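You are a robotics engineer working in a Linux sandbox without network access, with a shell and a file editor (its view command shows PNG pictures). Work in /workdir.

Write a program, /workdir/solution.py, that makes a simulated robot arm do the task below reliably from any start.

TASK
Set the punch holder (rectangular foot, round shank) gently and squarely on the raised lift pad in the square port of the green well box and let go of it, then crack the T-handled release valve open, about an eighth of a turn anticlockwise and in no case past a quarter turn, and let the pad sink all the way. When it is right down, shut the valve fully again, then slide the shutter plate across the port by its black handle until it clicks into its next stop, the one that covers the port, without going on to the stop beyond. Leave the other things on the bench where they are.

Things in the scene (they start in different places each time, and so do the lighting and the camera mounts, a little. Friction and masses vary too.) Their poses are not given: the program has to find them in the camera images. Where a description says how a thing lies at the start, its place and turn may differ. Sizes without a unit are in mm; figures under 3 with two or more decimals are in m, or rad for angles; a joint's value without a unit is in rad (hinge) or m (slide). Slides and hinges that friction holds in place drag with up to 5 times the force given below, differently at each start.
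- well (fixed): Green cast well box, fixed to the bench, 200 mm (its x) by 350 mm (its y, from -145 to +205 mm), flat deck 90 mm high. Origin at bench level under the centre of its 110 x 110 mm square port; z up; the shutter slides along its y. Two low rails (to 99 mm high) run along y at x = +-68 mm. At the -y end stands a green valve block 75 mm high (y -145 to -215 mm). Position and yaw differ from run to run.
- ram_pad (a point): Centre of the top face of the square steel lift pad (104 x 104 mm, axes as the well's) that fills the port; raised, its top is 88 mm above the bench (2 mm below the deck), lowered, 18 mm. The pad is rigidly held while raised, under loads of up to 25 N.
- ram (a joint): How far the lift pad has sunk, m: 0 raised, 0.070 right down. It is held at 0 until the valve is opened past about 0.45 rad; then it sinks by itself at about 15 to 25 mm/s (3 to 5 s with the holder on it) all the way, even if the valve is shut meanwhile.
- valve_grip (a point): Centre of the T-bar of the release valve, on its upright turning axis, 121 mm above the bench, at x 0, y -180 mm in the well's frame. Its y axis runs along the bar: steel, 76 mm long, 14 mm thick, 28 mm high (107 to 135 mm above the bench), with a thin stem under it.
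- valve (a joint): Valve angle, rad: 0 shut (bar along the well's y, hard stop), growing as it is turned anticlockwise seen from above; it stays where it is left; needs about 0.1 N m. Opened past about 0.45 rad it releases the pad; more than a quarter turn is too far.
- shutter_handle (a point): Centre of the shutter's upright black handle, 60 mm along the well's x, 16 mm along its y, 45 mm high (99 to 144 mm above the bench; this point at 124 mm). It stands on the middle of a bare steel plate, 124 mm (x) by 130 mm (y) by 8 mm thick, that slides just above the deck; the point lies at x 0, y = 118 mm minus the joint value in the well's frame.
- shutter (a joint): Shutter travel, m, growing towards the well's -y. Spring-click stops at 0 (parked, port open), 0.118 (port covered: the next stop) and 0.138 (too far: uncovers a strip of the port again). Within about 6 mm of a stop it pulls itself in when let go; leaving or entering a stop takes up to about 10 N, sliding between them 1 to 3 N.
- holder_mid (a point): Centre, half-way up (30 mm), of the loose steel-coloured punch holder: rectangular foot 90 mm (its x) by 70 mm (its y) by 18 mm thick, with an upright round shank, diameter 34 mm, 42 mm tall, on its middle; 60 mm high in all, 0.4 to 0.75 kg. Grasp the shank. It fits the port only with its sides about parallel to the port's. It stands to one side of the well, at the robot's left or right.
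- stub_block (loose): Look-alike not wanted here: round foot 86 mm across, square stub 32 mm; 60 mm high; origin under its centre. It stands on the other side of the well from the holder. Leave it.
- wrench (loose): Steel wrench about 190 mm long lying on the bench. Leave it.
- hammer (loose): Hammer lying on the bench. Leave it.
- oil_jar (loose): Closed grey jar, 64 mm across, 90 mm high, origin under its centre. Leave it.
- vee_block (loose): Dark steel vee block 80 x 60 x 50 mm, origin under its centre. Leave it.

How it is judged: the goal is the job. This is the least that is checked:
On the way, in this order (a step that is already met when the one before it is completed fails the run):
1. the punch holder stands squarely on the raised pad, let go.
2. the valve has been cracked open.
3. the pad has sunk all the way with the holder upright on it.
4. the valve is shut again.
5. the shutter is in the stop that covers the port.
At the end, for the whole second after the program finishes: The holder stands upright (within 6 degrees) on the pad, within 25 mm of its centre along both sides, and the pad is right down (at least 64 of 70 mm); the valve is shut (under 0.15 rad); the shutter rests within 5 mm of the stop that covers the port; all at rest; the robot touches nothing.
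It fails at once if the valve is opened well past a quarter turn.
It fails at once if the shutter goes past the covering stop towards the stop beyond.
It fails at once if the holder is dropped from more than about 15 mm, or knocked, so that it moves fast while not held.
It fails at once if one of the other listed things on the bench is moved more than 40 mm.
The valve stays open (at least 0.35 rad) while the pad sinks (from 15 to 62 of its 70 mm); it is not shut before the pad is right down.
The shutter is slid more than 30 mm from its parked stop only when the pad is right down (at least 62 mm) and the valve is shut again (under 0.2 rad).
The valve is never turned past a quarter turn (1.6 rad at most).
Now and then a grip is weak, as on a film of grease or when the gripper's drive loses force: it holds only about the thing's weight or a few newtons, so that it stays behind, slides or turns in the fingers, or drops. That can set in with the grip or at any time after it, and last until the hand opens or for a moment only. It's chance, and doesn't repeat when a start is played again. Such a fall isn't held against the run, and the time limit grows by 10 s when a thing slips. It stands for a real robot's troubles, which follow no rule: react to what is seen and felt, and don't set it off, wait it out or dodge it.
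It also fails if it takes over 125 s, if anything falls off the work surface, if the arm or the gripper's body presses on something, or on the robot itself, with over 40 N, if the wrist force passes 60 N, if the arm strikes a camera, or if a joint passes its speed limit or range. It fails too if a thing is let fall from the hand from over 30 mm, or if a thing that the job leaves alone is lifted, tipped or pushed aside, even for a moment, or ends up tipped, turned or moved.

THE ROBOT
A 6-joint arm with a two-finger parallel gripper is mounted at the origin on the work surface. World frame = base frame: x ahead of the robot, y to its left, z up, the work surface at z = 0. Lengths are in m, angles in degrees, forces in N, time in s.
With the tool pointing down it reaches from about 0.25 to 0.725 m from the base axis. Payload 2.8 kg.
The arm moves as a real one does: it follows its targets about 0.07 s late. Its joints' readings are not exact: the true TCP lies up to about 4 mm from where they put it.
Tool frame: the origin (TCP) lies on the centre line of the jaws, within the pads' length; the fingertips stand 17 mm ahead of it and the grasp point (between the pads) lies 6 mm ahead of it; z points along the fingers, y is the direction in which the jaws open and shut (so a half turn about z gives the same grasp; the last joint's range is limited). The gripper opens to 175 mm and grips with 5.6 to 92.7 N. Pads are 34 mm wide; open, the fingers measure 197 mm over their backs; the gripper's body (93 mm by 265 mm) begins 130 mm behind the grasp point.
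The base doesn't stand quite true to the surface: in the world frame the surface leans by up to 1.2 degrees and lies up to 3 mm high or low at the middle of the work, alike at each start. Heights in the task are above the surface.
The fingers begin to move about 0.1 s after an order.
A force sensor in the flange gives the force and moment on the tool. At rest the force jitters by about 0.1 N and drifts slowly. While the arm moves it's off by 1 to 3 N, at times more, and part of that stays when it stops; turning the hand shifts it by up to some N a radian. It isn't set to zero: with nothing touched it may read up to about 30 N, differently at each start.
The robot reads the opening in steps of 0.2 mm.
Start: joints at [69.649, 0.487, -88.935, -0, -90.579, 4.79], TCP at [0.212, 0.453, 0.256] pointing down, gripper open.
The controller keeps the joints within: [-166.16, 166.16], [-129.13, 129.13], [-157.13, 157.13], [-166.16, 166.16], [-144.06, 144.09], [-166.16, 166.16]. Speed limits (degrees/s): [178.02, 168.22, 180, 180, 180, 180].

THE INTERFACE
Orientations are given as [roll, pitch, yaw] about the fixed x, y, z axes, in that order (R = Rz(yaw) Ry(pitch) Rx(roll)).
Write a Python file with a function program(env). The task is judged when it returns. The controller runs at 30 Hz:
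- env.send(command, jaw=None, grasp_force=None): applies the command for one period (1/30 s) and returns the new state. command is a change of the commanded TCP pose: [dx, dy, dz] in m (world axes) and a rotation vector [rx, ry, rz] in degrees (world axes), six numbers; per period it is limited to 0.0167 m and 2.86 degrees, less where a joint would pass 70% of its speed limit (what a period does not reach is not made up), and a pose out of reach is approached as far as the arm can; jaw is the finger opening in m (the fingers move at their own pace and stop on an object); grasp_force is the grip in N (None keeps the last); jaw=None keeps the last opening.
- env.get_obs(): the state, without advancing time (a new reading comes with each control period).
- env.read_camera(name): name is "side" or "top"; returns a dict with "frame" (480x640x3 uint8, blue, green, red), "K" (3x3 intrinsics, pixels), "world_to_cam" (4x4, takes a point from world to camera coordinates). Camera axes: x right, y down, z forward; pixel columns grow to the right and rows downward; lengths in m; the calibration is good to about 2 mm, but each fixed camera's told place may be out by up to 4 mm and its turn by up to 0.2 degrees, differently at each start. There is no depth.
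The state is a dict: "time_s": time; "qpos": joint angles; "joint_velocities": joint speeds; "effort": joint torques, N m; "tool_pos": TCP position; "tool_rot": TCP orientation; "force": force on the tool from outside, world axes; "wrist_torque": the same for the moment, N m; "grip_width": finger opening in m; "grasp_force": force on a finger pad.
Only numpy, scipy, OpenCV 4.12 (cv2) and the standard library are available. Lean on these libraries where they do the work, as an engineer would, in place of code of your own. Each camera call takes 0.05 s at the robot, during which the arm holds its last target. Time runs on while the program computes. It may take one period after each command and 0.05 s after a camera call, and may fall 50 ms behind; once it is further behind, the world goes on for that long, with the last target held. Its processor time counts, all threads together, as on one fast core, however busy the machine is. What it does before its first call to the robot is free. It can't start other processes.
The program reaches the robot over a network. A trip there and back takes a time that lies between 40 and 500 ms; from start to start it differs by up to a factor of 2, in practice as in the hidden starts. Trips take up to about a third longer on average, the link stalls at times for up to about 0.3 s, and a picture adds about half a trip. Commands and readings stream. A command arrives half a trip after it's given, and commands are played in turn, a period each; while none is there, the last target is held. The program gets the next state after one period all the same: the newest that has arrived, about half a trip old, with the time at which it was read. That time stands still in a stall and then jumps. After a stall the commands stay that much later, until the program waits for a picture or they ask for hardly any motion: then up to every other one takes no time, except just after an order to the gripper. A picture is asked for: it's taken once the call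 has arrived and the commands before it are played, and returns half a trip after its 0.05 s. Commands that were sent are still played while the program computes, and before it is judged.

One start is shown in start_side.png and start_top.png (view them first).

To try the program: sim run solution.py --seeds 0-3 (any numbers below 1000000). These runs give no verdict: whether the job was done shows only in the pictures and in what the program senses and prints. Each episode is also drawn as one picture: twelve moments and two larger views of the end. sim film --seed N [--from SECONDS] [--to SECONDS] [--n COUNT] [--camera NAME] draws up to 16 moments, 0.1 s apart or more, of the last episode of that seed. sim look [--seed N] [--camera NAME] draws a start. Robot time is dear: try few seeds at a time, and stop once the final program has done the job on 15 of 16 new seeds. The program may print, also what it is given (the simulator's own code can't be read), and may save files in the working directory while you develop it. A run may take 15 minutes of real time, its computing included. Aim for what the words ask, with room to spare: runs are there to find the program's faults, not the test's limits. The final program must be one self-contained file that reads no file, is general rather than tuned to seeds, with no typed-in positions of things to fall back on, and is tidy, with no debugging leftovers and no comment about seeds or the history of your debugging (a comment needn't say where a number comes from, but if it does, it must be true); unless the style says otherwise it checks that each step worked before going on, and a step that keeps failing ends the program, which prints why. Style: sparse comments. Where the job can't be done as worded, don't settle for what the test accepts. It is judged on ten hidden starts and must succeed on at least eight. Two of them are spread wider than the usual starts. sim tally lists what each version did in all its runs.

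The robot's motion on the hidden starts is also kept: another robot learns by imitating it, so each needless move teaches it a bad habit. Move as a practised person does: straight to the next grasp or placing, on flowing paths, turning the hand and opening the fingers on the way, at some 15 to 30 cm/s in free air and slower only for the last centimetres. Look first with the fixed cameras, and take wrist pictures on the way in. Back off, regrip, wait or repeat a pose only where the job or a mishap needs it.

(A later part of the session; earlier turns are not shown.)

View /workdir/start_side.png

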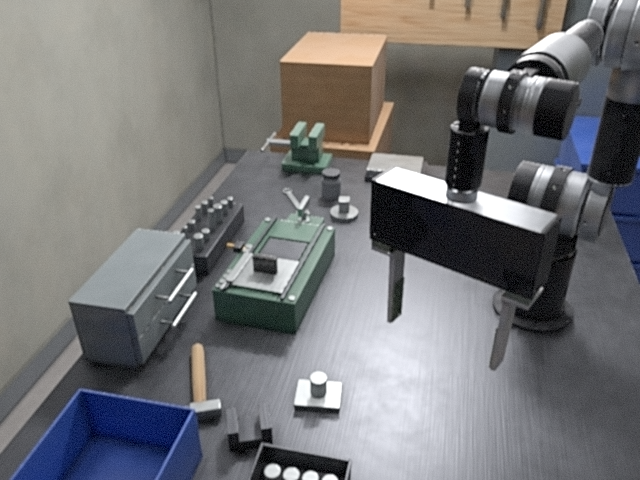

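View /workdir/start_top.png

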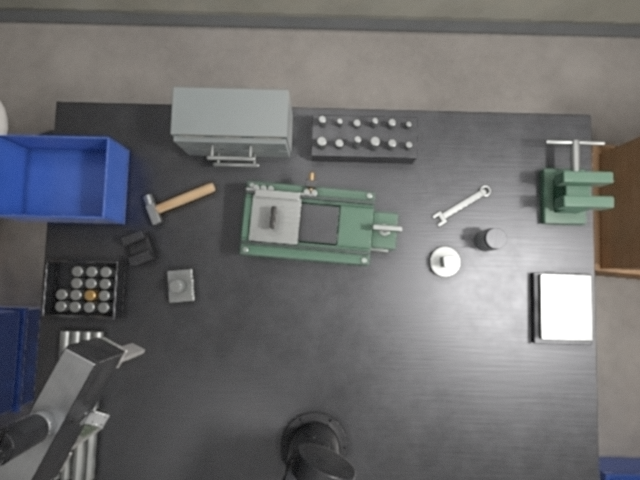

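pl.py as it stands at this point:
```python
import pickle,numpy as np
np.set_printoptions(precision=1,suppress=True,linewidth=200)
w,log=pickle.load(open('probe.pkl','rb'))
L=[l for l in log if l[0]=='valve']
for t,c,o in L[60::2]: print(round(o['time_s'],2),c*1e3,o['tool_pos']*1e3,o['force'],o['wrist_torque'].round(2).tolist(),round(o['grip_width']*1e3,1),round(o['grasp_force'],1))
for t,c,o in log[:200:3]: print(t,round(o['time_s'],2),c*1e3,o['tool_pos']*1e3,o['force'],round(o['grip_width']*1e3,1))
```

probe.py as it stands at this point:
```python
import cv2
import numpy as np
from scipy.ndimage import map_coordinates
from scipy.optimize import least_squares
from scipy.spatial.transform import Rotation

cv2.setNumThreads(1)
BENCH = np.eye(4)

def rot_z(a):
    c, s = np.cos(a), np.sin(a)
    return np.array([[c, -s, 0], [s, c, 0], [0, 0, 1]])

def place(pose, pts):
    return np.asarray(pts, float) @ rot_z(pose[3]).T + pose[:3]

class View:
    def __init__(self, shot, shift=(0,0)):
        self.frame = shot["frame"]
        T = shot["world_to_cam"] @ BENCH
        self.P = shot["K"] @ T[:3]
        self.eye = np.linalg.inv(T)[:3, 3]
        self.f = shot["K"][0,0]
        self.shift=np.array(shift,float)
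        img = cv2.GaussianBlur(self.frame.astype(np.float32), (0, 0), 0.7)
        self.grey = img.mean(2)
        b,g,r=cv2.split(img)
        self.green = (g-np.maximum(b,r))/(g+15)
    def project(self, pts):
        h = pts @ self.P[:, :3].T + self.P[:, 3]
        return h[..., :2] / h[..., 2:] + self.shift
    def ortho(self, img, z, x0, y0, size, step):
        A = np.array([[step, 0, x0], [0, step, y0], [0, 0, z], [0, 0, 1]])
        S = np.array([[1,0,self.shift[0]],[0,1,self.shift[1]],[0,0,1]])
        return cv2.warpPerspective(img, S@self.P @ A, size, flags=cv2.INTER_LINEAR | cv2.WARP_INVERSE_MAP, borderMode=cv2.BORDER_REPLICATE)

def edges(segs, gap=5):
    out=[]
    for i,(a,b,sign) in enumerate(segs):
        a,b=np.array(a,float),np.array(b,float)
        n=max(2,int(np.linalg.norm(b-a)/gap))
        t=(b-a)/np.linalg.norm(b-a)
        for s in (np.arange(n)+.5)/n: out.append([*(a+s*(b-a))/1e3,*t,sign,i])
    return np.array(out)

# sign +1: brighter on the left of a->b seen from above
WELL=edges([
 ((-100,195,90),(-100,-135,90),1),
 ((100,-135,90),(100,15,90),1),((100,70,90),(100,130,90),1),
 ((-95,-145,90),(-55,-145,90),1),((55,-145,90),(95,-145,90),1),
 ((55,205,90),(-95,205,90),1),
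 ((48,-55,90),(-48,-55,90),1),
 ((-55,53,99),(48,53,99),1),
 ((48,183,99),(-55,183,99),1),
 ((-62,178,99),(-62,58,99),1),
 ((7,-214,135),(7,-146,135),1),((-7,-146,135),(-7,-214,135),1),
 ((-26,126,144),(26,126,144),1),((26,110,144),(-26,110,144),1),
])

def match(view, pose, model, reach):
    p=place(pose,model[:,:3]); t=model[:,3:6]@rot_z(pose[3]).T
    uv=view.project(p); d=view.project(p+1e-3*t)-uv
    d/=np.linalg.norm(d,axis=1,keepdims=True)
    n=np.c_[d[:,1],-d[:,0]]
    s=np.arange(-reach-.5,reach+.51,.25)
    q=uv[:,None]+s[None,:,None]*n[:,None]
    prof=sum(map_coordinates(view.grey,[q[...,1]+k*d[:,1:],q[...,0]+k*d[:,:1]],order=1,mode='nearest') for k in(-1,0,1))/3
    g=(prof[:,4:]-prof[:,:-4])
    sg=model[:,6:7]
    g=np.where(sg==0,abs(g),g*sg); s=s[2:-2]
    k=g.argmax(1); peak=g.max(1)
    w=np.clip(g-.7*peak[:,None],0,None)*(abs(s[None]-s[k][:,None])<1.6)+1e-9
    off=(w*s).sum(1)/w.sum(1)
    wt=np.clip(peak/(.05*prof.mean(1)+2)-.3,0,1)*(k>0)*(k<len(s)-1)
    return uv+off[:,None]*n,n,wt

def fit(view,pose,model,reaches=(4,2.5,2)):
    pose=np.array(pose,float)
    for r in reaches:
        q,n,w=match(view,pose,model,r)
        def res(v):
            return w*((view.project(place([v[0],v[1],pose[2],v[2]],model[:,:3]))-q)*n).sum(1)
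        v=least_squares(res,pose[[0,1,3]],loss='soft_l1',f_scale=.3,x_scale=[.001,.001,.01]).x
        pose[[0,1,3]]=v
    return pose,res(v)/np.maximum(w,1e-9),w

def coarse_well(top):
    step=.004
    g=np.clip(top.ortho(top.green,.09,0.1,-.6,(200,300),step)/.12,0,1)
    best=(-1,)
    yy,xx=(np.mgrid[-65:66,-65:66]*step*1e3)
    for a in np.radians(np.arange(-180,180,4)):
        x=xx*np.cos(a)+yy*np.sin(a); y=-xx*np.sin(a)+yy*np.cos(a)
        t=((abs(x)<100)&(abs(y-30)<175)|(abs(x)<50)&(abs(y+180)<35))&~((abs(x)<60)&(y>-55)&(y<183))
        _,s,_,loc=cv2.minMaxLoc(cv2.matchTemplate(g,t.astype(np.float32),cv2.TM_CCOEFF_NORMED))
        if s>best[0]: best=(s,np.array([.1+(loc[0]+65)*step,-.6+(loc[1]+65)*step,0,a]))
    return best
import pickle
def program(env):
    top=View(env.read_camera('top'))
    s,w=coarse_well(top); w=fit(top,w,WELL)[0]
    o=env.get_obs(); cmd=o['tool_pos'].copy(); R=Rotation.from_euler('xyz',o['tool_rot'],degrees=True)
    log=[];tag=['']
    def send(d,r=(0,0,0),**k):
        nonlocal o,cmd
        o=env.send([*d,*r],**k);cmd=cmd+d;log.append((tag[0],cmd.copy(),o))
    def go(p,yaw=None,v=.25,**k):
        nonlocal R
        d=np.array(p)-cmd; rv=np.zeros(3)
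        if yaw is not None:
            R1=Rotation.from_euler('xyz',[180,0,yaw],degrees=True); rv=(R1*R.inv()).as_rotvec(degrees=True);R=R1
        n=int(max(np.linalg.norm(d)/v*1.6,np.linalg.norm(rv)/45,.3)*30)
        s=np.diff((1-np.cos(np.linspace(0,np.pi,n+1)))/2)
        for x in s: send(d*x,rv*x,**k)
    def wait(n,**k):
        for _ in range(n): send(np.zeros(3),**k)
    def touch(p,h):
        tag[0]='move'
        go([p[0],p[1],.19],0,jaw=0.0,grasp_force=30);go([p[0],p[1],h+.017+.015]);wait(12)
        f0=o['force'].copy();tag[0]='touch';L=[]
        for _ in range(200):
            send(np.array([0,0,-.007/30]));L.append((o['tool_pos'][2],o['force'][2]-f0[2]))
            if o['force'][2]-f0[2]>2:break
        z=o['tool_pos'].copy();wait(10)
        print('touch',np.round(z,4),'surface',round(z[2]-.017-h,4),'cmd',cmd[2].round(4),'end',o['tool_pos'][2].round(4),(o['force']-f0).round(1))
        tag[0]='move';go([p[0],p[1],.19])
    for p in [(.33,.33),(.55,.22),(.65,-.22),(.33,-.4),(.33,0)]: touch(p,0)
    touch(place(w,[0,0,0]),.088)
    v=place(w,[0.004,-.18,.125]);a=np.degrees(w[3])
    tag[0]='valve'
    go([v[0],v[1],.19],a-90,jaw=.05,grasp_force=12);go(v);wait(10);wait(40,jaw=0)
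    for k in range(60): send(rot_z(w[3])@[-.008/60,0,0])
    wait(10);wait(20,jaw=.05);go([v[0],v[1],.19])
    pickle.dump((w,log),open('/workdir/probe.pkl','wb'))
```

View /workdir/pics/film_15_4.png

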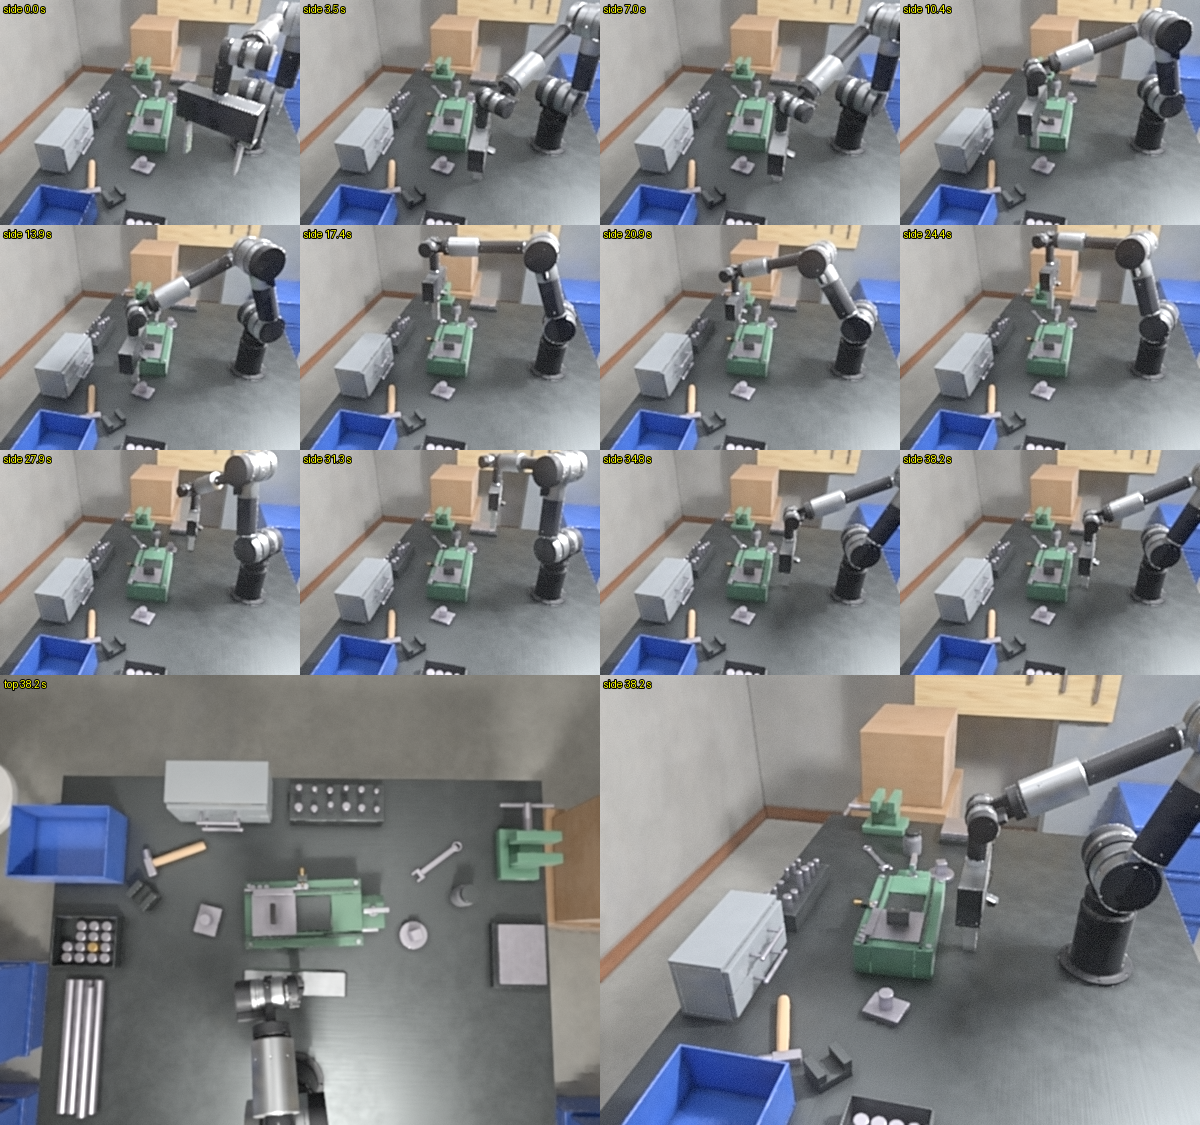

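```bash
cd /workdir; python3 - <<'E'
s=open('probe.py').read()
i=s.index("    for p in [(.33,.33)")
s=s[:i]+'''
    pics=[]
    def snap(): pics.append((env.read_camera('top'),env.read_camera('side')))
    v=place(w,[0.004,-.18,.127]);a=np.degrees(w[3])
    go([v[0],v[1],.19],a-90,jaw=.05,grasp_force=12)
    tag[0]='down';go(v);wait(10);tag[0]='close';wait(30,jaw=0)
    try:
        tag[0]='centre';wait(8);f0=[l for l in log if l[0]=='down'][-1][2]['force']
        ex=rot_z(w[3])[:,0]
        for k in range(75): send(ex*np.clip((o['force']-f0)@ex*.0006,-.004,.004)/30)
        tag[0]='turn';wait(5,grasp_force=20);go(cmd,a-45);wait(15);snap()
        tag[0]='back';go(cmd,a-90);wait(10);tag[0]='over';go(cmd,a-93);wait(15)
        tag[0]='open';wait(20,jaw=.05);go([v[0],v[1],.19])
        h=place(w,[0,.118,.131]);tag[0]='move';go([h[0],h[1],.19],a,grasp_force=12);go(h);wait(10);f0=o['force'];tag[0]='close2';wait(30,jaw=0)
        ey=rot_z(w[3])[:,1];tag[0]='centre2'
        for k in range(45): send(ey*np.clip((o['force']-f0)@ey*.0006,-.004,.004)/30)
        snap()
        tag[0]='slide';wait(5,grasp_force=30);go(cmd-ey*.118,v=.06);wait(15);snap();wait(20,jaw=.05)
    finally:
        pickle.dump((w,log,pics),open('/workdir/probe.pkl','wb'))
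'''
open('probe.py','w').write(s)
E
sim run probe.py --seeds 7
cat > pl.py <<'E'
import pickle,numpy as np,cv2
np.set_printoptions(precision=1,suppress=True,linewidth=200)
w,log,pics=pickle.load(open('probe.pkl','rb'))
f0=[l for l in log if l[0]=='down'][-1][2]
for t,c,o in log[90::3]: print(t,round(o['time_s'],2),c*1e3,(o['tool_pos']-c)*1e3,round(o['tool_rot'][2],1),o['force']-f0['force'],(o['wrist_torque']-f0['wrist_torque']).round(2).tolist(),round(o['grip_width']*1e3,1),round(o['grasp_force'],1))
cv2.imwrite('z.png',np.vstack([np.hstack([a['frame'],b['frame']]) for a,b in pics]))
E
python3 pl.py
```

View /workdir/z.png

```text
seed 7: ran (29.57 s, 0.05 s of it while the program computed)
  peaks (forces smoothed over 0.04 s; joint_speed as a share of its limit): {'wrist_N': 30.83, 'joint_speed': 0.39}
seed 7 drawn, picture: /workdir/pics/film_16_7.png
1 run
 3.51 [452.5 -25.3 203.8] [-47.4  91.   10.5] -28.3 [ 1.5 -0.5  3.7] [0.02, -0.07, -0.09] 50.0 0.0
 3.62 [461.2 -42.7 202. ] [-44.9  86.   10. ] -33.7 [0.5 0.  2.6] [0.01, -0.07, -0.08] 50.0 0.0
 3.71 [469.5 -59.1 200.2] [-43.9  83.9   9.8] -38.1 [ 2.9 -1.3  3.4] [0.01, -0.05, -0.08] 50.0 0.0
 3.82 [477.2 -74.4 198.6] [-41.   78.1   9.2] -43.2 [0.6 0.2 3.4] [0.03, -0.05, -0.08] 50.0 0.0
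 3.92 [484.3 -88.6 197. ] [-38.7  73.6   8.7] -47.8 [ 0.1 -2.6  4.4] [-0.01, -0.05, -0.08] 50.0 0.0
 4.01 [ 490.9 -101.5  195.7] [-37.   70.1   8.3] -51.7 [ 1.5 -0.8  3.2] [-0.01, -0.06, -0.08] 50.0 0.0
 4.11 [ 496.7 -113.2  194.4] [-34.3  64.7   7.8] -55.8 [-0.1 -3.   1.8] [-0.01, -0.05, -0.07] 50.0 0.0
 4.22 [ 501.9 -123.5  193.3] [-30.7  57.8   7. ] -60.0 [ 0.5 -3.1  3. ] [-0.02, -0.05, -0.05] 50.0 0.0
 4.32 [ 506.4 -132.4  192.4] [-27.8  51.8   6.4] -63.6 [-0.7 -1.5  3.9] [0.0, -0.03, -0.05] 50.0 0.0
 4.42 [ 510.1 -139.8  191.6] [-24.6  45.6   5.8] -66.9 [ 1.6 -2.6  4.1] [-0.01, -0.04, -0.05] 50.0 0.0
 4.52 [ 513.1 -145.8  190.9] [-21.1  39.    5.2] -69.8 [-1.3 -1.3  3.6] [-0.02, -0.02, -0.04] 50.0 0.0
 4.62 [ 515.3 -150.2  190.5] [-17.   32.4   4.4] -72.5 [-0.8 -0.7  2.4] [-0.01, -0.04, -0.03] 50.0 0.0
 4.7 [ 516.8 -153.1  190.1] [-14.   27.1   3.6] -74.4 [ 0.3 -1.6  4.2] [-0.02, -0.04, -0.02] 50.0 0.0
 4.81 [ 517.4 -154.4  190. ] [-9.8 19.4  2.6] -76.6 [-0.7  0.3  4.2] [-0.02, -0.03, -0.01] 50.0 0.0
down 4.91 [ 517.5 -154.5  185.8] [-6.2 12.6  6. ] -78.2 [-0.6 -1.4  2.9] [-0.02, -0.03, -0.0] 50.0 0.0
down 5.01 [ 517.5 -154.5  166.7] [-3.4  7.2 24.6] -79.5 [-0.6 -0.4  3.9] [-0.02, -0.03, -0.02] 50.0 0.0
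down 5.11 [ 517.5 -154.5  142.8] [-1.5  3.4 48.1] -80.5 [-0.  -0.4  3.2] [-0.02, -0.02, -0.01] 50.0 0.0
down 5.22 [ 517.5 -154.5  128.1] [-0.2  1.  62.5] -81.0 [-0.5 -1.2  3.4] [-0.02, -0.02, -0.01] 50.0 0.0
down 5.31 [ 517.5 -154.5  127. ] [ 0.4  0.3 63.4] -81.2 [-2.  -1.   2.5] [0.04, 0.12, -0.0] 50.0 0.0
down 5.41 [ 517.5 -154.5  127. ] [ 3.3 -0.4 57. ] -81.2 [ 0.8 -1.   6.8] [-0.0, -0.08, 0.01] 50.0 0.0
down 5.51 [ 517.5 -154.5  127. ] [ 2.9 -0.3 35.1] -81.2 [-0.6  0.4  6. ] [0.01, -0.01, 0.0] 50.0 0.0
close 5.62 [ 517.5 -154.5  127. ] [0.8 0.2 9.8] -81.2 [-0.5 -0.9  0.2] [0.01, 0.01, 0.01] 50.0 0.0
close 5.71 [ 517.5 -154.5  127. ] [-0.5  0.5  0.2] -81.2 [-0.5 -0.7  0.6] [0.02, 0.03, 0.01] 50.0 0.0
close 5.82 [ 517.5 -154.5  127. ] [-0.   0.4 -0.1] -81.2 [-0.3 -0.8  4.5] [0.01, -0.06, 0.01] 50.0 0.0
close 5.92 [ 517.5 -154.5  127. ] [-0.   0.4 -0.1] -81.2 [-0.2 -0.3  3.9] [0.01, -0.04, -0.0] 50.0 0.0
close 6.02 [ 517.5 -154.5  127. ] [-0.   0.4 -0.1] -81.2 [ 0.  -0.6  3.7] [0.01, -0.03, 0.01] 50.0 0.0
close 6.11 [ 517.5 -154.5  127. ] [-0.   0.4 -0.1] -81.2 [-0.2 -0.3  3.7] [0.0, -0.04, 0.0] 47.1 0.0
close 6.22 [ 517.5 -154.5  127. ] [0.  0.4 0. ] -81.2 [-0.4 -0.2  3.4] [0.01, -0.02, 0.01] 24.6 0.0
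close 6.31 [ 517.5 -154.5  127. ] [-1.4  0.1  0.1] -81.2 [-5.1  1.3 -0.8] [0.42, 1.0, 0.24] 14.2 12.3
close 6.41 [ 517.5 -154.5  127. ] [-1.4  0.1  0.1] -81.2 [-5.   1.  -1.2] [0.48, 1.05, 0.23] 14.2 12.0
close 6.52 [ 517.5 -154.5  127. ] [-1.4  0.1  0.1] -81.2 [-4.9  1.  -0.9] [0.48, 1.04, 0.23] 14.2 12.0
centre 6.61 [ 517.5 -154.5  127. ] [-1.3  0.1  0.2] -81.2 [-4.7  1.  -2.6] [0.43, 0.99, 0.24] 14.2 12.0
centre 6.7 [ 517.5 -154.5  127. ] [-1.4  0.1  0.2] -81.2 [-4.6  0.5 -5.5] [0.37, 0.94, 0.25] 14.2 12.0
centre 6.82 [ 517.5 -154.5  127. ] [-1.4  0.1  0.2] -81.2 [-4.3  0.8 -7.9] [0.33, 0.88, 0.25] 14.2 12.0
centre 6.91 [ 517.3 -154.5  127. ] [-1.2  0.2  0.2] -81.2 [-4.6  0.9 -8. ] [0.35, 0.94, 0.25] 14.2 12.0
centre 7.01 [ 517.1 -154.5  127. ] [-0.9  0.2  0.2] -81.2 [-4.2  0.4 -9.5] [0.31, 0.9, 0.23] 14.2 12.0
centre 7.12 [ 516.8 -154.6  127. ] [-0.7  0.2  0.2] -81.2 [-4.1  0.3 -9.9] [0.31, 0.86, 0.24] 14.2 12.0
centre 7.21 [ 516.6 -154.6  127. ] [-0.5  0.3  0.2] -81.2 [ -4.2   0.3 -10.4] [0.29, 0.84, 0.24] 14.2 12.0
centre 7.31 [ 516.3 -154.6  127. ] [-0.2  0.3  0.2] -81.2 [ -3.9   0.5 -10.4] [0.3, 0.78, 0.25] 14.2 12.0
centre 7.42 [ 516.1 -154.7  127. ] [0.  0.4 0.2] -81.2 [ -4.8   0.3 -11.5] [0.33, 0.93, 0.25] 14.2 12.0
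centre 7.51 [ 515.9 -154.7  127. ] [0.3 0.4 0.2] -81.2 [ -4.9   0.3 -12.3] [0.35, 1.02, 0.25] 14.2 12.0
centre 7.6 [ 515.6 -154.8  127. ] [0.6 0.4 0.3] -81.2 [ -4.7   1.  -12.9] [0.4, 1.0, 0.26] 14.2 12.0
centre 7.7 [ 515.3 -154.8  127. ] [0.8 0.5 0.3] -81.2 [ -4.3   1.7 -14. ] [0.62, 0.92, 0.26] 14.2 12.0
centre 7.8 [ 515.1 -154.8  127. ] [1.  0.5 0.3] -81.2 [ -3.6   1.5 -14.8] [0.63, 0.81, 0.27] 14.2 12.0
centre 7.91 [ 514.9 -154.9  127. ] [1.2 0.5 0.3] -81.2 [ -2.8   1.6 -17. ] [0.64, 0.62, 0.28] 14.2 12.0
centre 8.01 [ 514.8 -154.9  127. ] [1.3 0.5 0.3] -81.2 [ -2.3   1.6 -17.9] [0.65, 0.32, 0.28] 14.2 12.0
centre 8.12 [ 514.7 -154.9  127. ] [1.4 0.5 0.3] -81.2 [ -0.7   1.9 -20.3] [0.69, -0.07, 0.28] 14.2 12.0
centre 8.21 [ 514.7 -154.9  127. ] [1.3 0.5 0.3] -81.2 [  0.6   2.1 -20.9] [0.74, -0.42, 0.29] 14.2 12.0
centre 8.32 [ 514.8 -154.9  127. ] [1.2 0.5 0.6] -81.2 [  0.6   2.4 -19.7] [0.87, -0.49, 0.29] 14.2 12.0
centre 8.42 [ 514.9 -154.9  127. ] [1.1 0.4 0.8] -81.2 [  3.    3.  -19.6] [0.97, -0.94, 0.31] 14.2 12.0
centre 8.52 [ 515.1 -154.8  127. ] [0.9 0.4 0.9] -81.2 [  4.4   2.5 -19.6] [1.03, -1.29, 0.3] 14.2 12.0
centre 8.61 [ 515.4 -154.8  127. ] [0.6 0.3 1. ] -81.2 [  4.4   2.2 -20. ] [1.0, -1.33, 0.3] 14.2 12.0
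centre 8.71 [ 515.7 -154.7  127. ] [0.3 0.3 0.9] -81.2 [  4.4   2.7 -19.8] [1.01, -1.32, 0.31] 14.2 12.0
centre 8.82 [ 516.  -154.7  127. ] [0.  0.2 0.9] -81.2 [  4.4   2.5 -19.7] [1.02, -1.32, 0.3] 14.2 12.0
centre 8.89 [ 516.3 -154.6  127. ] [-0.3  0.2  0.9] -81.2 [  4.4   2.7 -20. ] [1.01, -1.32, 0.3] 14.2 12.0
centre 9.01 [ 516.6 -154.6  127. ] [-0.6  0.2  0.9] -81.2 [  4.5   2.6 -19.9] [1.01, -1.31, 0.31] 14.2 12.0
centre 9.09 [ 516.8 -154.6  127. ] [-0.9  0.1  0.9] -81.2 [  4.3   2.7 -19.8] [1.02, -1.31, 0.3] 14.2 12.0
centre 9.21 [ 517.1 -154.5  127. ] [-1.1  0.1  0.9] -81.2 [  4.2   2.8 -19.9] [1.01, -1.32, 0.31] 14.2 12.0
centre 9.31 [ 517.4 -154.5  127. ] [-1.4  0.   0.9] -81.2 [  4.3   2.4 -19.8] [1.0, -1.31, 0.3] 14.2 12.0
turn 9.41 [ 517.5 -154.5  127. ] [-1.5  0.   1. ] -81.2 [  3.2   2.8 -22.5] [1.02, -1.04, 0.3] 14.2 12.0
turn 9.51 [ 517.5 -154.5  127. ] [-1.4 -0.   1. ] -81.2 [ -2.7   3.8 -17.2] [1.28, 0.52, 0.3] 14.2 12.0
turn 9.62 [ 517.5 -154.5  127. ] [-1.4 -0.   1. ] -81.2 [ -4.6   4.7 -14.8] [1.34, 0.97, 0.31] 14.2 12.0
turn 9.72 [ 517.5 -154.5  127. ] [-1.4 -0.   1. ] -81.2 [ -5.7   4.5 -14.2] [1.37, 1.18, 0.29] 14.2 12.0
turn 9.81 [ 517.5 -154.5  127. ] [-1.4 -0.   1. ] -81.2 [ -6.1   4.6 -13.8] [1.4, 1.3, 0.47] 14.0 20.0
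turn 9.92 [ 517.5 -154.5  127. ] [-1.4 -0.   1. ] -81.2 [ -6.3   5.  -13.8] [1.4, 1.29, 0.46] 14.0 20.0
turn 10.02 [ 517.5 -154.5  127. ] [-1.4 -0.   1. ] -80.9 [ -6.3   5.5 -14.4] [1.36, 1.18, 0.11] 14.0 20.0
turn 10.11 [ 517.5 -154.5  127. ] [-1.3 -0.   1. ] -79.2 [ -4.3   5.2 -15.5] [1.4, 0.69, -0.22] 14.0 20.0
turn 10.21 [ 517.5 -154.5  127. ] [-1.2 -0.   1. ] -75.3 [ -0.9   4.9 -19.5] [1.31, -0.37, -0.21] 14.0 20.0
turn 10.32 [ 517.5 -154.5  127. ] [-0.9  0.1  1. ] -69.4 [  1.7   4.9 -21.2] [1.22, -0.98, -0.27] 14.0 20.0
turn 10.42 [ 517.5 -154.5  127. ] [-0.7  0.2  1. ] -62.8 [  2.9   4.9 -18.4] [1.35, -1.18, -0.29] 14.0 20.0
turn 10.52 [ 517.5 -154.5  127. ] [-0.4  0.3  1. ] -55.9 [  4.4   5.1 -19.6] [1.54, -1.31, -0.3] 14.0 20.0
turn 10.62 [ 517.5 -154.5  127. ] [-0.2  0.5  1. ] -49.2 [  5.3   6.  -17.7] [1.77, -1.45, -0.24] 14.0 20.0
turn 10.7 [ 517.5 -154.5  127. ] [-0.1  0.6  1. ] -44.3 [  5.    7.9 -19.2] [1.89, -1.55, -0.25] 14.0 20.0
turn 10.81 [ 517.5 -154.5  127. ] [0.1 0.8 1. ] -39.6 [  6.1   8.1 -18.9] [2.07, -1.6, -0.23] 14.0 20.0
turn 10.91 [ 517.5 -154.5  127. ] [0.2 0.8 1. ] -37.1 [  7.4   8.8 -19. ] [2.12, -1.63, -0.23] 14.0 20.0
turn 11.01 [ 517.5 -154.5  127. ] [0.2 0.9 1. ] -36.5 [  8.1   8.7 -19.2] [2.14, -1.62, -0.21] 14.0 20.0
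back 12.53 [ 517.5 -154.5  127. ] [0.2 0.9 1. ] -36.4 [  8.1   8.7 -19. ] [2.14, -1.63, -0.22] 14.0 20.0
back 12.63 [ 517.5 -154.5  127. ] [0.2 0.9 1. ] -36.4 [  7.9   8.6 -19.3] [2.13, -1.63, -0.21] 14.0 20.0
back 12.74 [ 517.5 -154.5  127. ] [0.2 0.9 1. ] -36.4 [  8.1   8.8 -19. ] [2.14, -1.64, -0.22] 14.0 20.0
back 12.84 [ 517.5 -154.5  127. ] [0.2 0.9 1. ] -36.4 [  8.1   8.8 -19.1] [2.14, -1.65, -0.21] 14.0 20.0
back 12.93 [ 517.5 -154.5  127. ] [0.2 0.9 1. ] -36.6 [  7.    8.8 -18.5] [2.2, -1.58, -0.0] 14.0 20.0
back 13.03 [ 517.5 -154.5  127. ] [0.1 0.8 1. ] -38.5 [  5.7   6.5 -18.3] [1.57, -1.16, 0.03] 14.0 20.0
back 13.13 [ 517.5 -154.5  127. ] [0.  0.8 1. ] -42.3 [  1.6   1.3 -16.7] [0.43, -0.29, 0.05] 14.0 20.0
back 13.23 [ 517.5 -154.5  127. ] [-0.1  0.6  1. ] -47.8 [ -2.9   1.  -17.1] [0.14, 0.79, 0.08] 14.0 20.0
back 13.34 [ 517.5 -154.5  127. ] [-0.3  0.4  1. ] -54.9 [ -2.7  -2.3 -18.4] [-0.02, 1.1, 0.12] 14.0 20.0
back 13.43 [ 517.5 -154.5  127. ] [-0.5  0.3  1. ] -61.2 [ -4.7  -2.7 -19.1] [-0.18, 1.25, 0.12] 14.0 20.0
back 13.54 [ 517.5 -154.5  127. ] [-0.8  0.2  1. ] -68.5 [ -6.4  -3.1 -21.7] [-0.3, 1.44, 0.13] 14.0 20.0
back 13.64 [ 517.5 -154.5  127. ] [-1.   0.1  1. ] -74.2 [ -7.9  -2.6 -17.2] [-0.28, 1.59, 0.14] 14.0 20.0
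back 13.74 [ 517.5 -154.5  127. ] [-1.2  0.1  1. ] -78.4 [ -8.   -3.1 -17.6] [-0.33, 1.71, 0.13] 14.0 20.1
over 13.83 [ 517.5 -154.5  127. ] [-1.3  0.1  1. ] -80.6 [ -8.4  -2.5 -16.7] [-0.35, 1.74, 0.13] 14.0 20.1
over 13.93 [ 517.5 -154.5  127. ] [-1.3  0.   1. ] -81.1 [ -8.3  -2.3 -17.3] [-0.32, 1.78, 0.58] 14.0 20.1
over 14.04 [ 517.5 -154.5  127. ] [-1.3  0.   1. ] -81.2 [ -8.3  -1.8 -17.2] [-0.32, 1.78, 0.65] 14.0 20.1
over 14.13 [ 517.5 -154.5  127. ] [-1.3  0.   1. ] -81.2 [ -8.2  -2.1 -16.9] [-0.31, 1.78, 0.66] 14.0 20.1
over 14.23 [ 517.5 -154.5  127. ] [-1.3  0.   1. ] -81.2 [ -8.2  -2.1 -17. ] [-0.32, 1.8, 0.7] 14.0 20.2
over 14.34 [ 517.5 -154.5  127. ] [-1.3 -0.1  1.1] -82.1 [ -7.5  -2.6 -16.4] [-0.47, 1.71, 0.8] 14.5 20.4
over 14.43 [ 517.5 -154.5  127. ] [-1.3 -0.2  1.1] -83.4 [ -7.   -2.8 -16.4] [-0.63, 1.46, 0.87] 15.0 20.8
over 14.54 [ 517.5 -154.5  127. ] [-1.3 -0.3  1.1] -84.0 [ -6.3  -2.8 -16.3] [-0.72, 1.3, 0.89] 15.3 21.1
open 14.62 [ 517.5 -154.5  127. ] [-1.3 -0.3  1.1] -84.1 [ -6.2  -2.9 -16.2] [-0.71, 1.31, 0.92] 15.5 21.2
open 14.73 [ 517.5 -154.5  127. ] [-1.3 -0.3  1.1] -84.1 [ -6.3  -3.1 -16.3] [-0.72, 1.3, 0.93] 15.5 21.2
open 14.84 [ 517.5 -154.5  127. ] [-1.3 -0.3  1.1] -84.1 [ -6.2  -3.  -16.5] [-0.72, 1.31, 0.92] 15.5 21.2
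open 14.94 [ 517.5 -154.5  127. ] [-1.3 -0.3  1.1] -84.1 [ -6.1  -3.  -16.3] [-0.71, 1.31, 0.93] 15.5 21.2
open 15.03 [ 517.5 -154.5  127. ] [-1.3 -0.2  1.1] -84.1 [ -6.5  -3.  -16.3] [-0.71, 1.3, 0.93] 15.5 21.2
open 15.13 [ 517.5 -154.5  127. ] [-0.1 -0.5  2.3] -84.3 [-0.4 -0.6  3.3] [0.03, 0.0, 0.02] 24.0 0.0
open 15.22 [ 517.5 -154.5  127. ] [ 1.1 -0.7  3.4] -84.3 [ 0.1 -0.8  2.9] [0.02, -0.02, 0.01] 42.1 0.0
open 15.33 [ 517.5 -154.5  136.2] [ 1.1 -0.8 -5.9] -84.3 [-0.9 -0.9  2.7] [0.02, 0.01, 0.01] 49.4 0.0
open 15.43 [ 517.5 -154.5  158.5] [  1.   -0.7 -28.7] -84.3 [-0.9 -0.7  3. ] [0.02, 0.0, -0.0] 49.9 0.0
open 15.53 [ 517.5 -154.5  180.8] [  0.9  -0.7 -51.6] -84.3 [-1.  -0.6  2.9] [-0.0, 0.01, 0.01] 50.0 0.0
open 15.64 [ 517.5 -154.5  190. ] [  0.9  -0.7 -61.1] -84.3 [-0.7 -1.3  3.2] [-0.0, 0.01, 0.0] 50.0 0.0
move 15.74 [ 517.2 -152.8  190. ] [  1.7  -2.3 -59.6] -84.3 [ 1. -1. -0.] [-0.01, -0.13, 0.01] 50.0 0.0
move 15.83 [ 516.3 -147.7  190. ] [  0.9  -6.7 -47.6] -84.2 [ 0.4 -0.9 -1. ] [0.04, 0.04, 0.02] 50.0 0.0
move 15.94 [ 514.9 -139.4  190. ] [  3.8 -15.2 -21. ] -84.2 [-2.3 -0.1  4.4] [0.01, -0.01, 0.01] 50.0 0.0
move 16.03 [ 513.  -128.1  190. ] [  7.4 -26.9  -3. ] -84.2 [-1.5 -0.2  8.1] [0.0, -0.03, 0.02] 50.0 0.0
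move 16.13 [ 510.7 -114.   190. ] [  9.4 -40.5   1.5] -84.1 [-0.6 -0.9  2.6] [-0.03, 0.0, 0.01] 50.0 0.0
move 16.23 [507.9 -97.5 190. ] [ 10.8 -53.9   0.7] -83.1 [-0.1 -2.2  2. ] [-0.08, -0.03, -0.0] 50.0 0.0
move 16.34 [504.7 -78.8 190. ] [ 11.6 -65.   -0. ] -80.8 [-1.2 -2.5  1.6] [-0.06, -0.03, 0.0] 50.0 0.0
move 16.44 [501.3 -58.6 190. ] [ 12.9 -75.1   0.2] -77.7 [ 0.  -1.8  3.3] [-0.04, -0.03, -0.02] 50.0 0.0
move 16.53 [497.7 -37.1 190. ] [ 14.4 -85.4   0.4] -74.2 [ 1.3 -1.   3.7] [-0.06, -0.04, -0.02] 50.0 0.0
move 16.63 [494. -15. 190.] [ 15.3 -93.2   0.4] -69.6 [ 1.6 -0.5  4. ] [-0.07, -0.05, -0.03] 50.0 0.0
move 16.74 [490.2   7.3 190. ] [ 15.5 -96.6   0.4] -63.6 [ 1.4 -1.4  2.7] [-0.02, -0.05, -0.04] 50.0 0.0
move 16.84 [486.5  29.3 190. ] [ 15.6 -99.2   0.5] -57.5 [-0.7 -1.1  3.2] [-0.03, -0.06, -0.06] 50.0 0.0
move 16.93 [482.9  50.4 190. ] [  16.1 -103.     0.6] -52.0 [-0.2 -0.9  2.9] [-0.01, -0.05, -0.06] 50.0 0.0
move 17.02 [479.6  70.2 190. ] [  16.  -103.     0.7] -45.8 [ 1.6 -1.8  4.2] [-0.01, -0.05, -0.08] 50.0 0.0
move 17.14 [476.6  88.2 190. ] [ 14.3 -93.3   0.8] -37.0 [ 1.4 -1.4  4.8] [0.02, -0.07, -0.09] 50.0 0.0
move 17.23 [473.9 104.  190. ] [ 13.6 -88.7   0.8] -30.5 [ 2.4 -1.9  4.9] [0.05, -0.07, -0.07] 50.0 0.0
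move 17.32 [471.7 117.2 190. ] [ 12.4 -82.    0.9] -24.2 [ 3.3 -0.4  3.9] [0.04, -0.06, -0.08] 50.0 0.0
move 17.43 [469.9 127.5 190. ] [ 10.4 -69.8   0.9] -17.1 [ 1.4 -1.5  3.8] [0.08, -0.08, -0.06] 50.0 0.0
move 17.54 [468.7 134.7 190. ] [  8.1 -56.3   0.9] -10.5 [2.2 0.7 2.6] [0.1, -0.06, -0.07] 50.0 0.0
move 17.62 [468.1 138.7 190. ] [  6.2 -45.9   0.9] -6.0 [ 3.6 -1.   2.8] [0.1, -0.09, -0.06] 50.0 0.0
move 17.73 [467.9 139.4 188.8] [  3.2 -31.7   2.1] -1.2 [2.6 0.5 2.9] [0.11, -0.07, -0.04] 50.0 0.0
move 17.83 [467.9 139.4 172.8] [  0.3 -18.6  18.1] 3.0 [ 3.3 -0.2  1.6] [0.12, -0.06, -0.05] 50.0 0.0
move 17.94 [467.9 139.4 148.2] [-1.3 -8.7 42.7] 6.2 [3.4 1.4 3.5] [0.12, -0.03, -0.03] 50.0 0.0
move 18.04 [467.9 139.4 132.2] [-1.2 -2.6 58.8] 8.0 [ 3.2 -0.1  4. ] [0.13, -0.06, -0.02] 50.0 0.0
move 18.14 [467.9 139.4 131. ] [-0.8 -0.1 59.7] 8.7 [2.2 1.1 3.3] [0.11, -0.05, -0.02] 50.0 0.0
move 18.23 [467.9 139.4 131. ] [ 1.6  0.9 57.3] 8.8 [ 3.7 -0.   8.2] [0.06, -0.09, -0.03] 50.0 0.0
move 18.34 [467.9 139.4 131. ] [ 2.7  1.3 35.3] 8.8 [1.9 1.2 4.7] [0.08, -0.1, -0.05] 50.0 0.0
close2 18.44 [467.9 139.4 131. ] [ 0.6  0.5 10.9] 8.8 [ 2.6 -0.   1.2] [0.08, -0.05, -0.02] 50.0 0.0
close2 18.53 [467.9 139.4 131. ] [-0.9 -0.1  0.2] 8.8 [2.6 0.5 1.2] [0.06, -0.02, -0.04] 50.0 0.0
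close2 18.63 [467.9 139.4 131. ] [-0.4  0.1 -0.2] 8.8 [2.7 0.  3.9] [0.08, -0.11, -0.03] 50.0 0.0
close2 18.74 [467.9 139.4 131. ] [-0.3  0.1 -0.2] 8.8 [2.3 0.2 3.5] [0.07, -0.09, -0.02] 50.0 0.0
close2 18.84 [467.9 139.4 131. ] [-0.2  0.2 -0.2] 8.8 [2.6 0.  3.4] [0.07, -0.09, -0.03] 50.0 0.0
close2 18.94 [467.9 139.4 131. ] [-0.2  0.2 -0.2] 8.8 [ 2.4 -0.   3.4] [0.07, -0.07, -0.03] 46.0 0.0
close2 19.03 [467.9 139.4 131. ] [-0.1  0.2 -0. ] 8.8 [ 2.6 -0.1  3. ] [0.04, -0.08, -0.03] 26.6 0.0
close2 19.13 [467.9 139.4 131. ] [-0.2  1.3  0. ] 8.8 [ 1.5  4.  -1.8] [1.04, 0.25, 0.22] 16.1 12.0
close2 19.24 [467.9 139.4 131. ] [-0.3  1.3  0. ] 8.8 [ 1.7  4.  -1.5] [1.02, 0.21, 0.23] 16.1 12.0
close2 19.34 [467.9 139.4 131. ] [-0.3  1.3  0. ] 8.8 [ 1.7  4.2 -2.2] [1.01, 0.18, 0.23] 16.1 12.0
centre2 19.43 [467.9 139.5 131. ] [-0.2  1.2  0.1] 8.8 [ 2.4  3.7 -6.5] [0.97, 0.04, 0.22] 16.1 12.0
centre2 19.54 [467.9 139.6 131. ] [-0.2  1.1  0.1] 8.8 [ 2.5  3.7 -7.7] [0.94, 0.02, 0.23] 16.1 12.0
centre2 19.63 [467.9 139.7 131. ] [-0.2  1.   0.1] 8.8 [ 2.7  3.6 -9.5] [0.93, -0.04, 0.22] 16.1 12.0
centre2 19.73 [467.9 139.8 131. ] [-0.2  0.9  0.1] 8.8 [  2.8   3.6 -11.1] [0.91, -0.08, 0.22] 16.1 12.0
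centre2 19.84 [467.9 139.9 131. ] [-0.2  0.8  0.1] 8.8 [  3.1   3.8 -12.4] [0.89, -0.14, 0.23] 16.1 12.0
centre2 19.94 [467.8 140.  131. ] [-0.2  0.6  0.1] 8.8 [  2.8   3.4 -13.5] [0.9, -0.15, 0.25] 16.1 12.0
centre2 20.04 [467.8 140.1 131. ] [-0.1  0.5  0.1] 8.8 [  3.1   3.4 -14.1] [0.89, -0.18, 0.26] 16.1 12.0
centre2 20.14 [467.8 140.2 131. ] [-0.1  0.4  0.1] 8.8 [  2.9   3.8 -14.3] [0.9, -0.18, 0.27] 16.1 12.0
centre2 20.23 [467.8 140.4 131. ] [-0.1  0.3  0.1] 8.8 [  3.1   3.9 -14.8] [0.91, -0.19, 0.28] 16.1 12.0
centre2 20.32 [467.8 140.5 131. ] [-0.1  0.2  0.1] 8.8 [  3.1   3.9 -14.8] [0.9, -0.2, 0.28] 16.1 12.0
centre2 20.44 [467.7 140.6 131. ] [-0.1  0.1  0.1] 8.7 [  2.9   3.4 -15. ] [0.91, -0.2, 0.3] 16.1 12.0
centre2 20.54 [467.7 140.7 131. ] [-0.1 -0.1  0.1] 8.7 [  2.4   5.1 -15.2] [1.22, -0.07, 0.3] 16.1 12.0
centre2 20.64 [467.7 140.9 131. ] [-0.  -0.3  0.1] 8.7 [  2.3   5.5 -14.8] [1.37, -0.01, 0.31] 16.1 12.0
centre2 20.73 [467.7 141.2 131. ] [ 0.  -0.5  0.1] 8.7 [  2.6   4.9 -15.1] [1.38, -0.01, 0.32] 16.1 12.0
centre2 20.84 [467.6 141.4 131. ] [ 0.  -0.7  0.1] 8.7 [  2.5   5.1 -15. ] [1.37, -0.0, 0.33] 16.1 12.0
slide 22.18 [467.6 141.5 131. ] [-0.   0.3  0.5] 8.8 [ -1.1   3.2 -21. ] [0.76, 0.99, 0.26] 16.1 12.0
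slide 22.28 [467.6 141.5 131. ] [-0.   0.3  0.5] 8.8 [ -1.1   3.  -21.1] [0.76, 1.0, 0.26] 16.1 12.0
slide 22.39 [467.6 141.4 131. ] [-0.1  0.5  0.5] 8.8 [ -1.3   3.1 -20.7] [0.76, 1.01, 0.27] 16.1 12.0
slide 22.48 [467.7 140.7 131. ] [-0.2  1.2  0.5] 8.8 [ -1.1   3.2 -21.1] [0.77, 0.98, 0.28] 16.1 12.0
slide 22.58 [467.9 139.4 131. ] [-0.4  2.4  0.5] 8.8 [ -0.9   3.3 -22. ] [0.76, 0.93, 0.54] 16.0 30.0
slide 22.69 [468.2 137.6 131. ] [-0.7  4.3  0.5] 8.8 [ -0.3   3.3 -22. ] [0.73, 0.86, 0.55] 16.0 30.0
slide 22.78 [468.6 135.2 131. ] [-1.   6.6  0.5] 8.8 [ -0.4   3.3 -22. ] [0.73, 0.88, 0.55] 16.0 30.0
slide 22.87 [469.  132.3 131. ] [-1.5  9.5  0.5] 8.8 [ -0.7   3.3 -22. ] [0.73, 0.88, 0.55] 16.0 30.0
slide 22.98 [469.5 129.  131. ] [-2.  12.9  0.5] 8.9 [ -1.2   3.6 -22.2] [0.89, 0.93, 0.39] 16.0 30.0
slide 23.08 [470.1 125.1 131. ] [-2.5 16.1  0.5] 9.0 [ -2.8   6.4 -21.7] [1.53, 1.27, 0.27] 16.0 30.0
slide 23.19 [470.8 120.8 131. ] [-2.8 18.3  0.5] 9.0 [ -3.1   6.2 -20.2] [1.22, 1.45, 0.24] 16.0 30.0
slide 23.27 [471.5 116.2 131. ] [-3.2 21.   0.5] 9.0 [ -3.5   3.9 -23.4] [0.86, 1.54, 0.22] 16.0 30.0
slide 23.38 [472.3 111.2 131. ] [-3.4 22.2  0.5] 9.0 [ -5.    1.4 -26.6] [0.16, 1.55, 0.23] 16.0 29.9
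slide 23.48 [473.1 106.  131. ] [-3.6 23.4  0.6] 8.9 [ -3.6  -1.5 -26.6] [-0.49, 1.4, 0.23] 16.0 29.9
slide 23.58 [474.  100.5 131. ] [-3.7 24.1  0.6] 8.9 [ -3.4  -3.9 -26. ] [-0.93, 1.3, 0.26] 16.0 29.9
slide 23.68 [474.8  94.8 131. ] [-3.9 25.5  0.6] 9.0 [ -4.5   0.7 -26.2] [0.36, 1.66, 0.31] 16.0 29.9
slide 23.79 [475.7  89.  131. ] [-4.  26.2  0.6] 9.0 [ -5.7   0.6 -26.4] [0.28, 1.8, 0.3] 16.0 29.9
slide 23.89 [476.6  83.2 131. ] [-4.1 27.   0.7] 9.0 [ -5.2   0.6 -25.6] [0.29, 1.85, 0.3] 16.0 29.9
slide 23.98 [477.5  77.4 131. ] [-4.3 27.9  0.7] 9.0 [ -5.7   1.  -25.5] [0.27, 1.9, 0.31] 16.0 29.9
slide 24.09 [478.4  71.6 131. ] [-4.2 27.6  0.8] 9.0 [ -4.9   0.2 -25. ] [0.29, 1.78, 0.3] 16.0 29.9
slide 24.18 [479.3  65.9 131. ] [-4.3 28.   0.8] 9.0 [ -4.9   0.2 -23.9] [0.29, 1.84, 0.31] 16.0 29.9
slide 24.28 [480.2  60.4 131. ] [-4.3 27.7  0.8] 9.0 [ -5.3   0.8 -23.4] [0.27, 1.97, 0.31] 16.0 29.9
slide 24.39 [481.   55.2 131. ] [-4.1 26.6  0.9] 9.0 [ -5.8   0.1 -24.1] [0.26, 1.89, 0.31] 16.0 29.9
slide 24.49 [481.7  50.2 131. ] [-4.  25.7  0.9] 9.0 [ -6.8   0.5 -23.7] [0.23, 2.01, 0.3] 16.0 29.9
slide 24.58 [482.5  45.6 131. ] [-3.9 25.1  0.9] 9.0 [ -6.5   1.  -22.7] [0.26, 1.92, 0.33] 16.0 29.9
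slide 24.68 [483.1  41.3 131. ] [-3.7 23.7  0.9] 9.0 [ -5.2   0.3 -20.4] [0.29, 1.56, 0.32] 16.0 29.9
slide 24.79 [483.7  37.4 131. ] [-3.4 21.7  1. ] 9.0 [ -0.7   0.8 -20.3] [0.43, 0.59, 0.32] 16.0 29.9
slide 24.89 [484.2  34.1 131. ] [-3.1 19.7  1. ] 9.0 [  1.    1.4 -20. ] [0.5, 0.04, 0.33] 16.0 29.9
slide 24.99 [484.7  31.2 131. ] [-2.8 17.3  1. ] 8.9 [  0.7   1.  -17. ] [0.44, 0.24, 0.38] 16.0 29.9
slide 25.07 [485.1  28.8 131. ] [-2.7 16.4  1. ] 8.9 [ -1.4   6.7 -12. ] [1.99, 0.63, 0.5] 16.0 30.0
slide 25.19 [485.3  27.  131. ] [-2.2 13.2  1.1] 8.9 [  0.7   5.1 -18. ] [1.18, 0.29, 0.5] 16.0 30.0
slide 25.29 [485.5  25.7 131. ] [-1.8 10.5  1.1] 8.9 [  2.3   2.3 -21.8] [0.37, 0.05, 0.49] 16.0 30.0
slide 25.39 [485.6  25.  131. ] [-1.4  7.7  1.2] 8.8 [  3.1  -1.3 -24.2] [-0.36, -0.09, 0.51] 16.0 30.0
slide 25.48 [485.7  24.9 131. ] [-1.   5.   1.2] 8.8 [ -0.1  -3.1 -20.4] [-0.99, 0.75, 0.54] 16.0 30.0
slide 25.58 [485.7  24.9 131. ] [-0.6  2.7  1.2] 8.8 [ -4.9  -4.9 -15. ] [-1.44, 1.92, 0.56] 16.0 30.0
slide 25.69 [485.7  24.9 131. ] [-0.4  1.4  1.1] 8.8 [ -6.4   5.2 -15.1] [1.29, 2.45, 0.61] 16.0 30.0
slide 25.78 [485.7  24.9 131. ] [-0.3  1.1  1.2] 8.8 [ -6.9   6.6 -15.2] [1.48, 2.53, 0.57] 16.0 30.0
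slide 25.88 [485.7  24.9 131. ] [-0.3  0.8  1.2] 8.9 [ -7.    6.3 -15.2] [1.41, 2.53, 0.56] 16.0 30.0
slide 27.23 [485.7  24.9 131. ] [-0.3  0.8  1.1] 8.9 [ -6.8   6.  -15.1] [1.41, 2.52, 0.56] 16.0 30.0
slide 27.32 [485.7  24.9 131. ] [-0.3  0.8  1.2] 8.9 [ -6.9   6.3 -15.3] [1.42, 2.52, 0.55] 16.0 30.0
slide 27.43 [485.7  24.9 131. ] [-0.3  0.8  1.2] 8.9 [ -7.2   6.4 -15.3] [1.41, 2.52, 0.55] 16.0 30.0
slide 27.54 [485.7  24.9 131. ] [-0.3  0.7  1.2] 8.9 [ -7.4   6.1 -15. ] [1.42, 2.53, 0.56] 16.0 30.0
slide 27.63 [485.7  24.9 131. ] [-0.3  0.7  1.2] 8.9 [ -6.8   6.8 -15.2] [1.41, 2.52, 0.55] 16.0 30.0
slide 27.74 [485.7  24.9 131. ] [1.3 0.7 2.4] 8.8 [2.  0.  2.3] [0.02, -0.04, -0.03] 23.0 0.0
slide 27.82 [485.7  24.9 131. ] [2.7 0.6 3.6] 8.8 [3.3 0.  4.2] [0.06, -0.13, -0.01] 39.4 0.0
```

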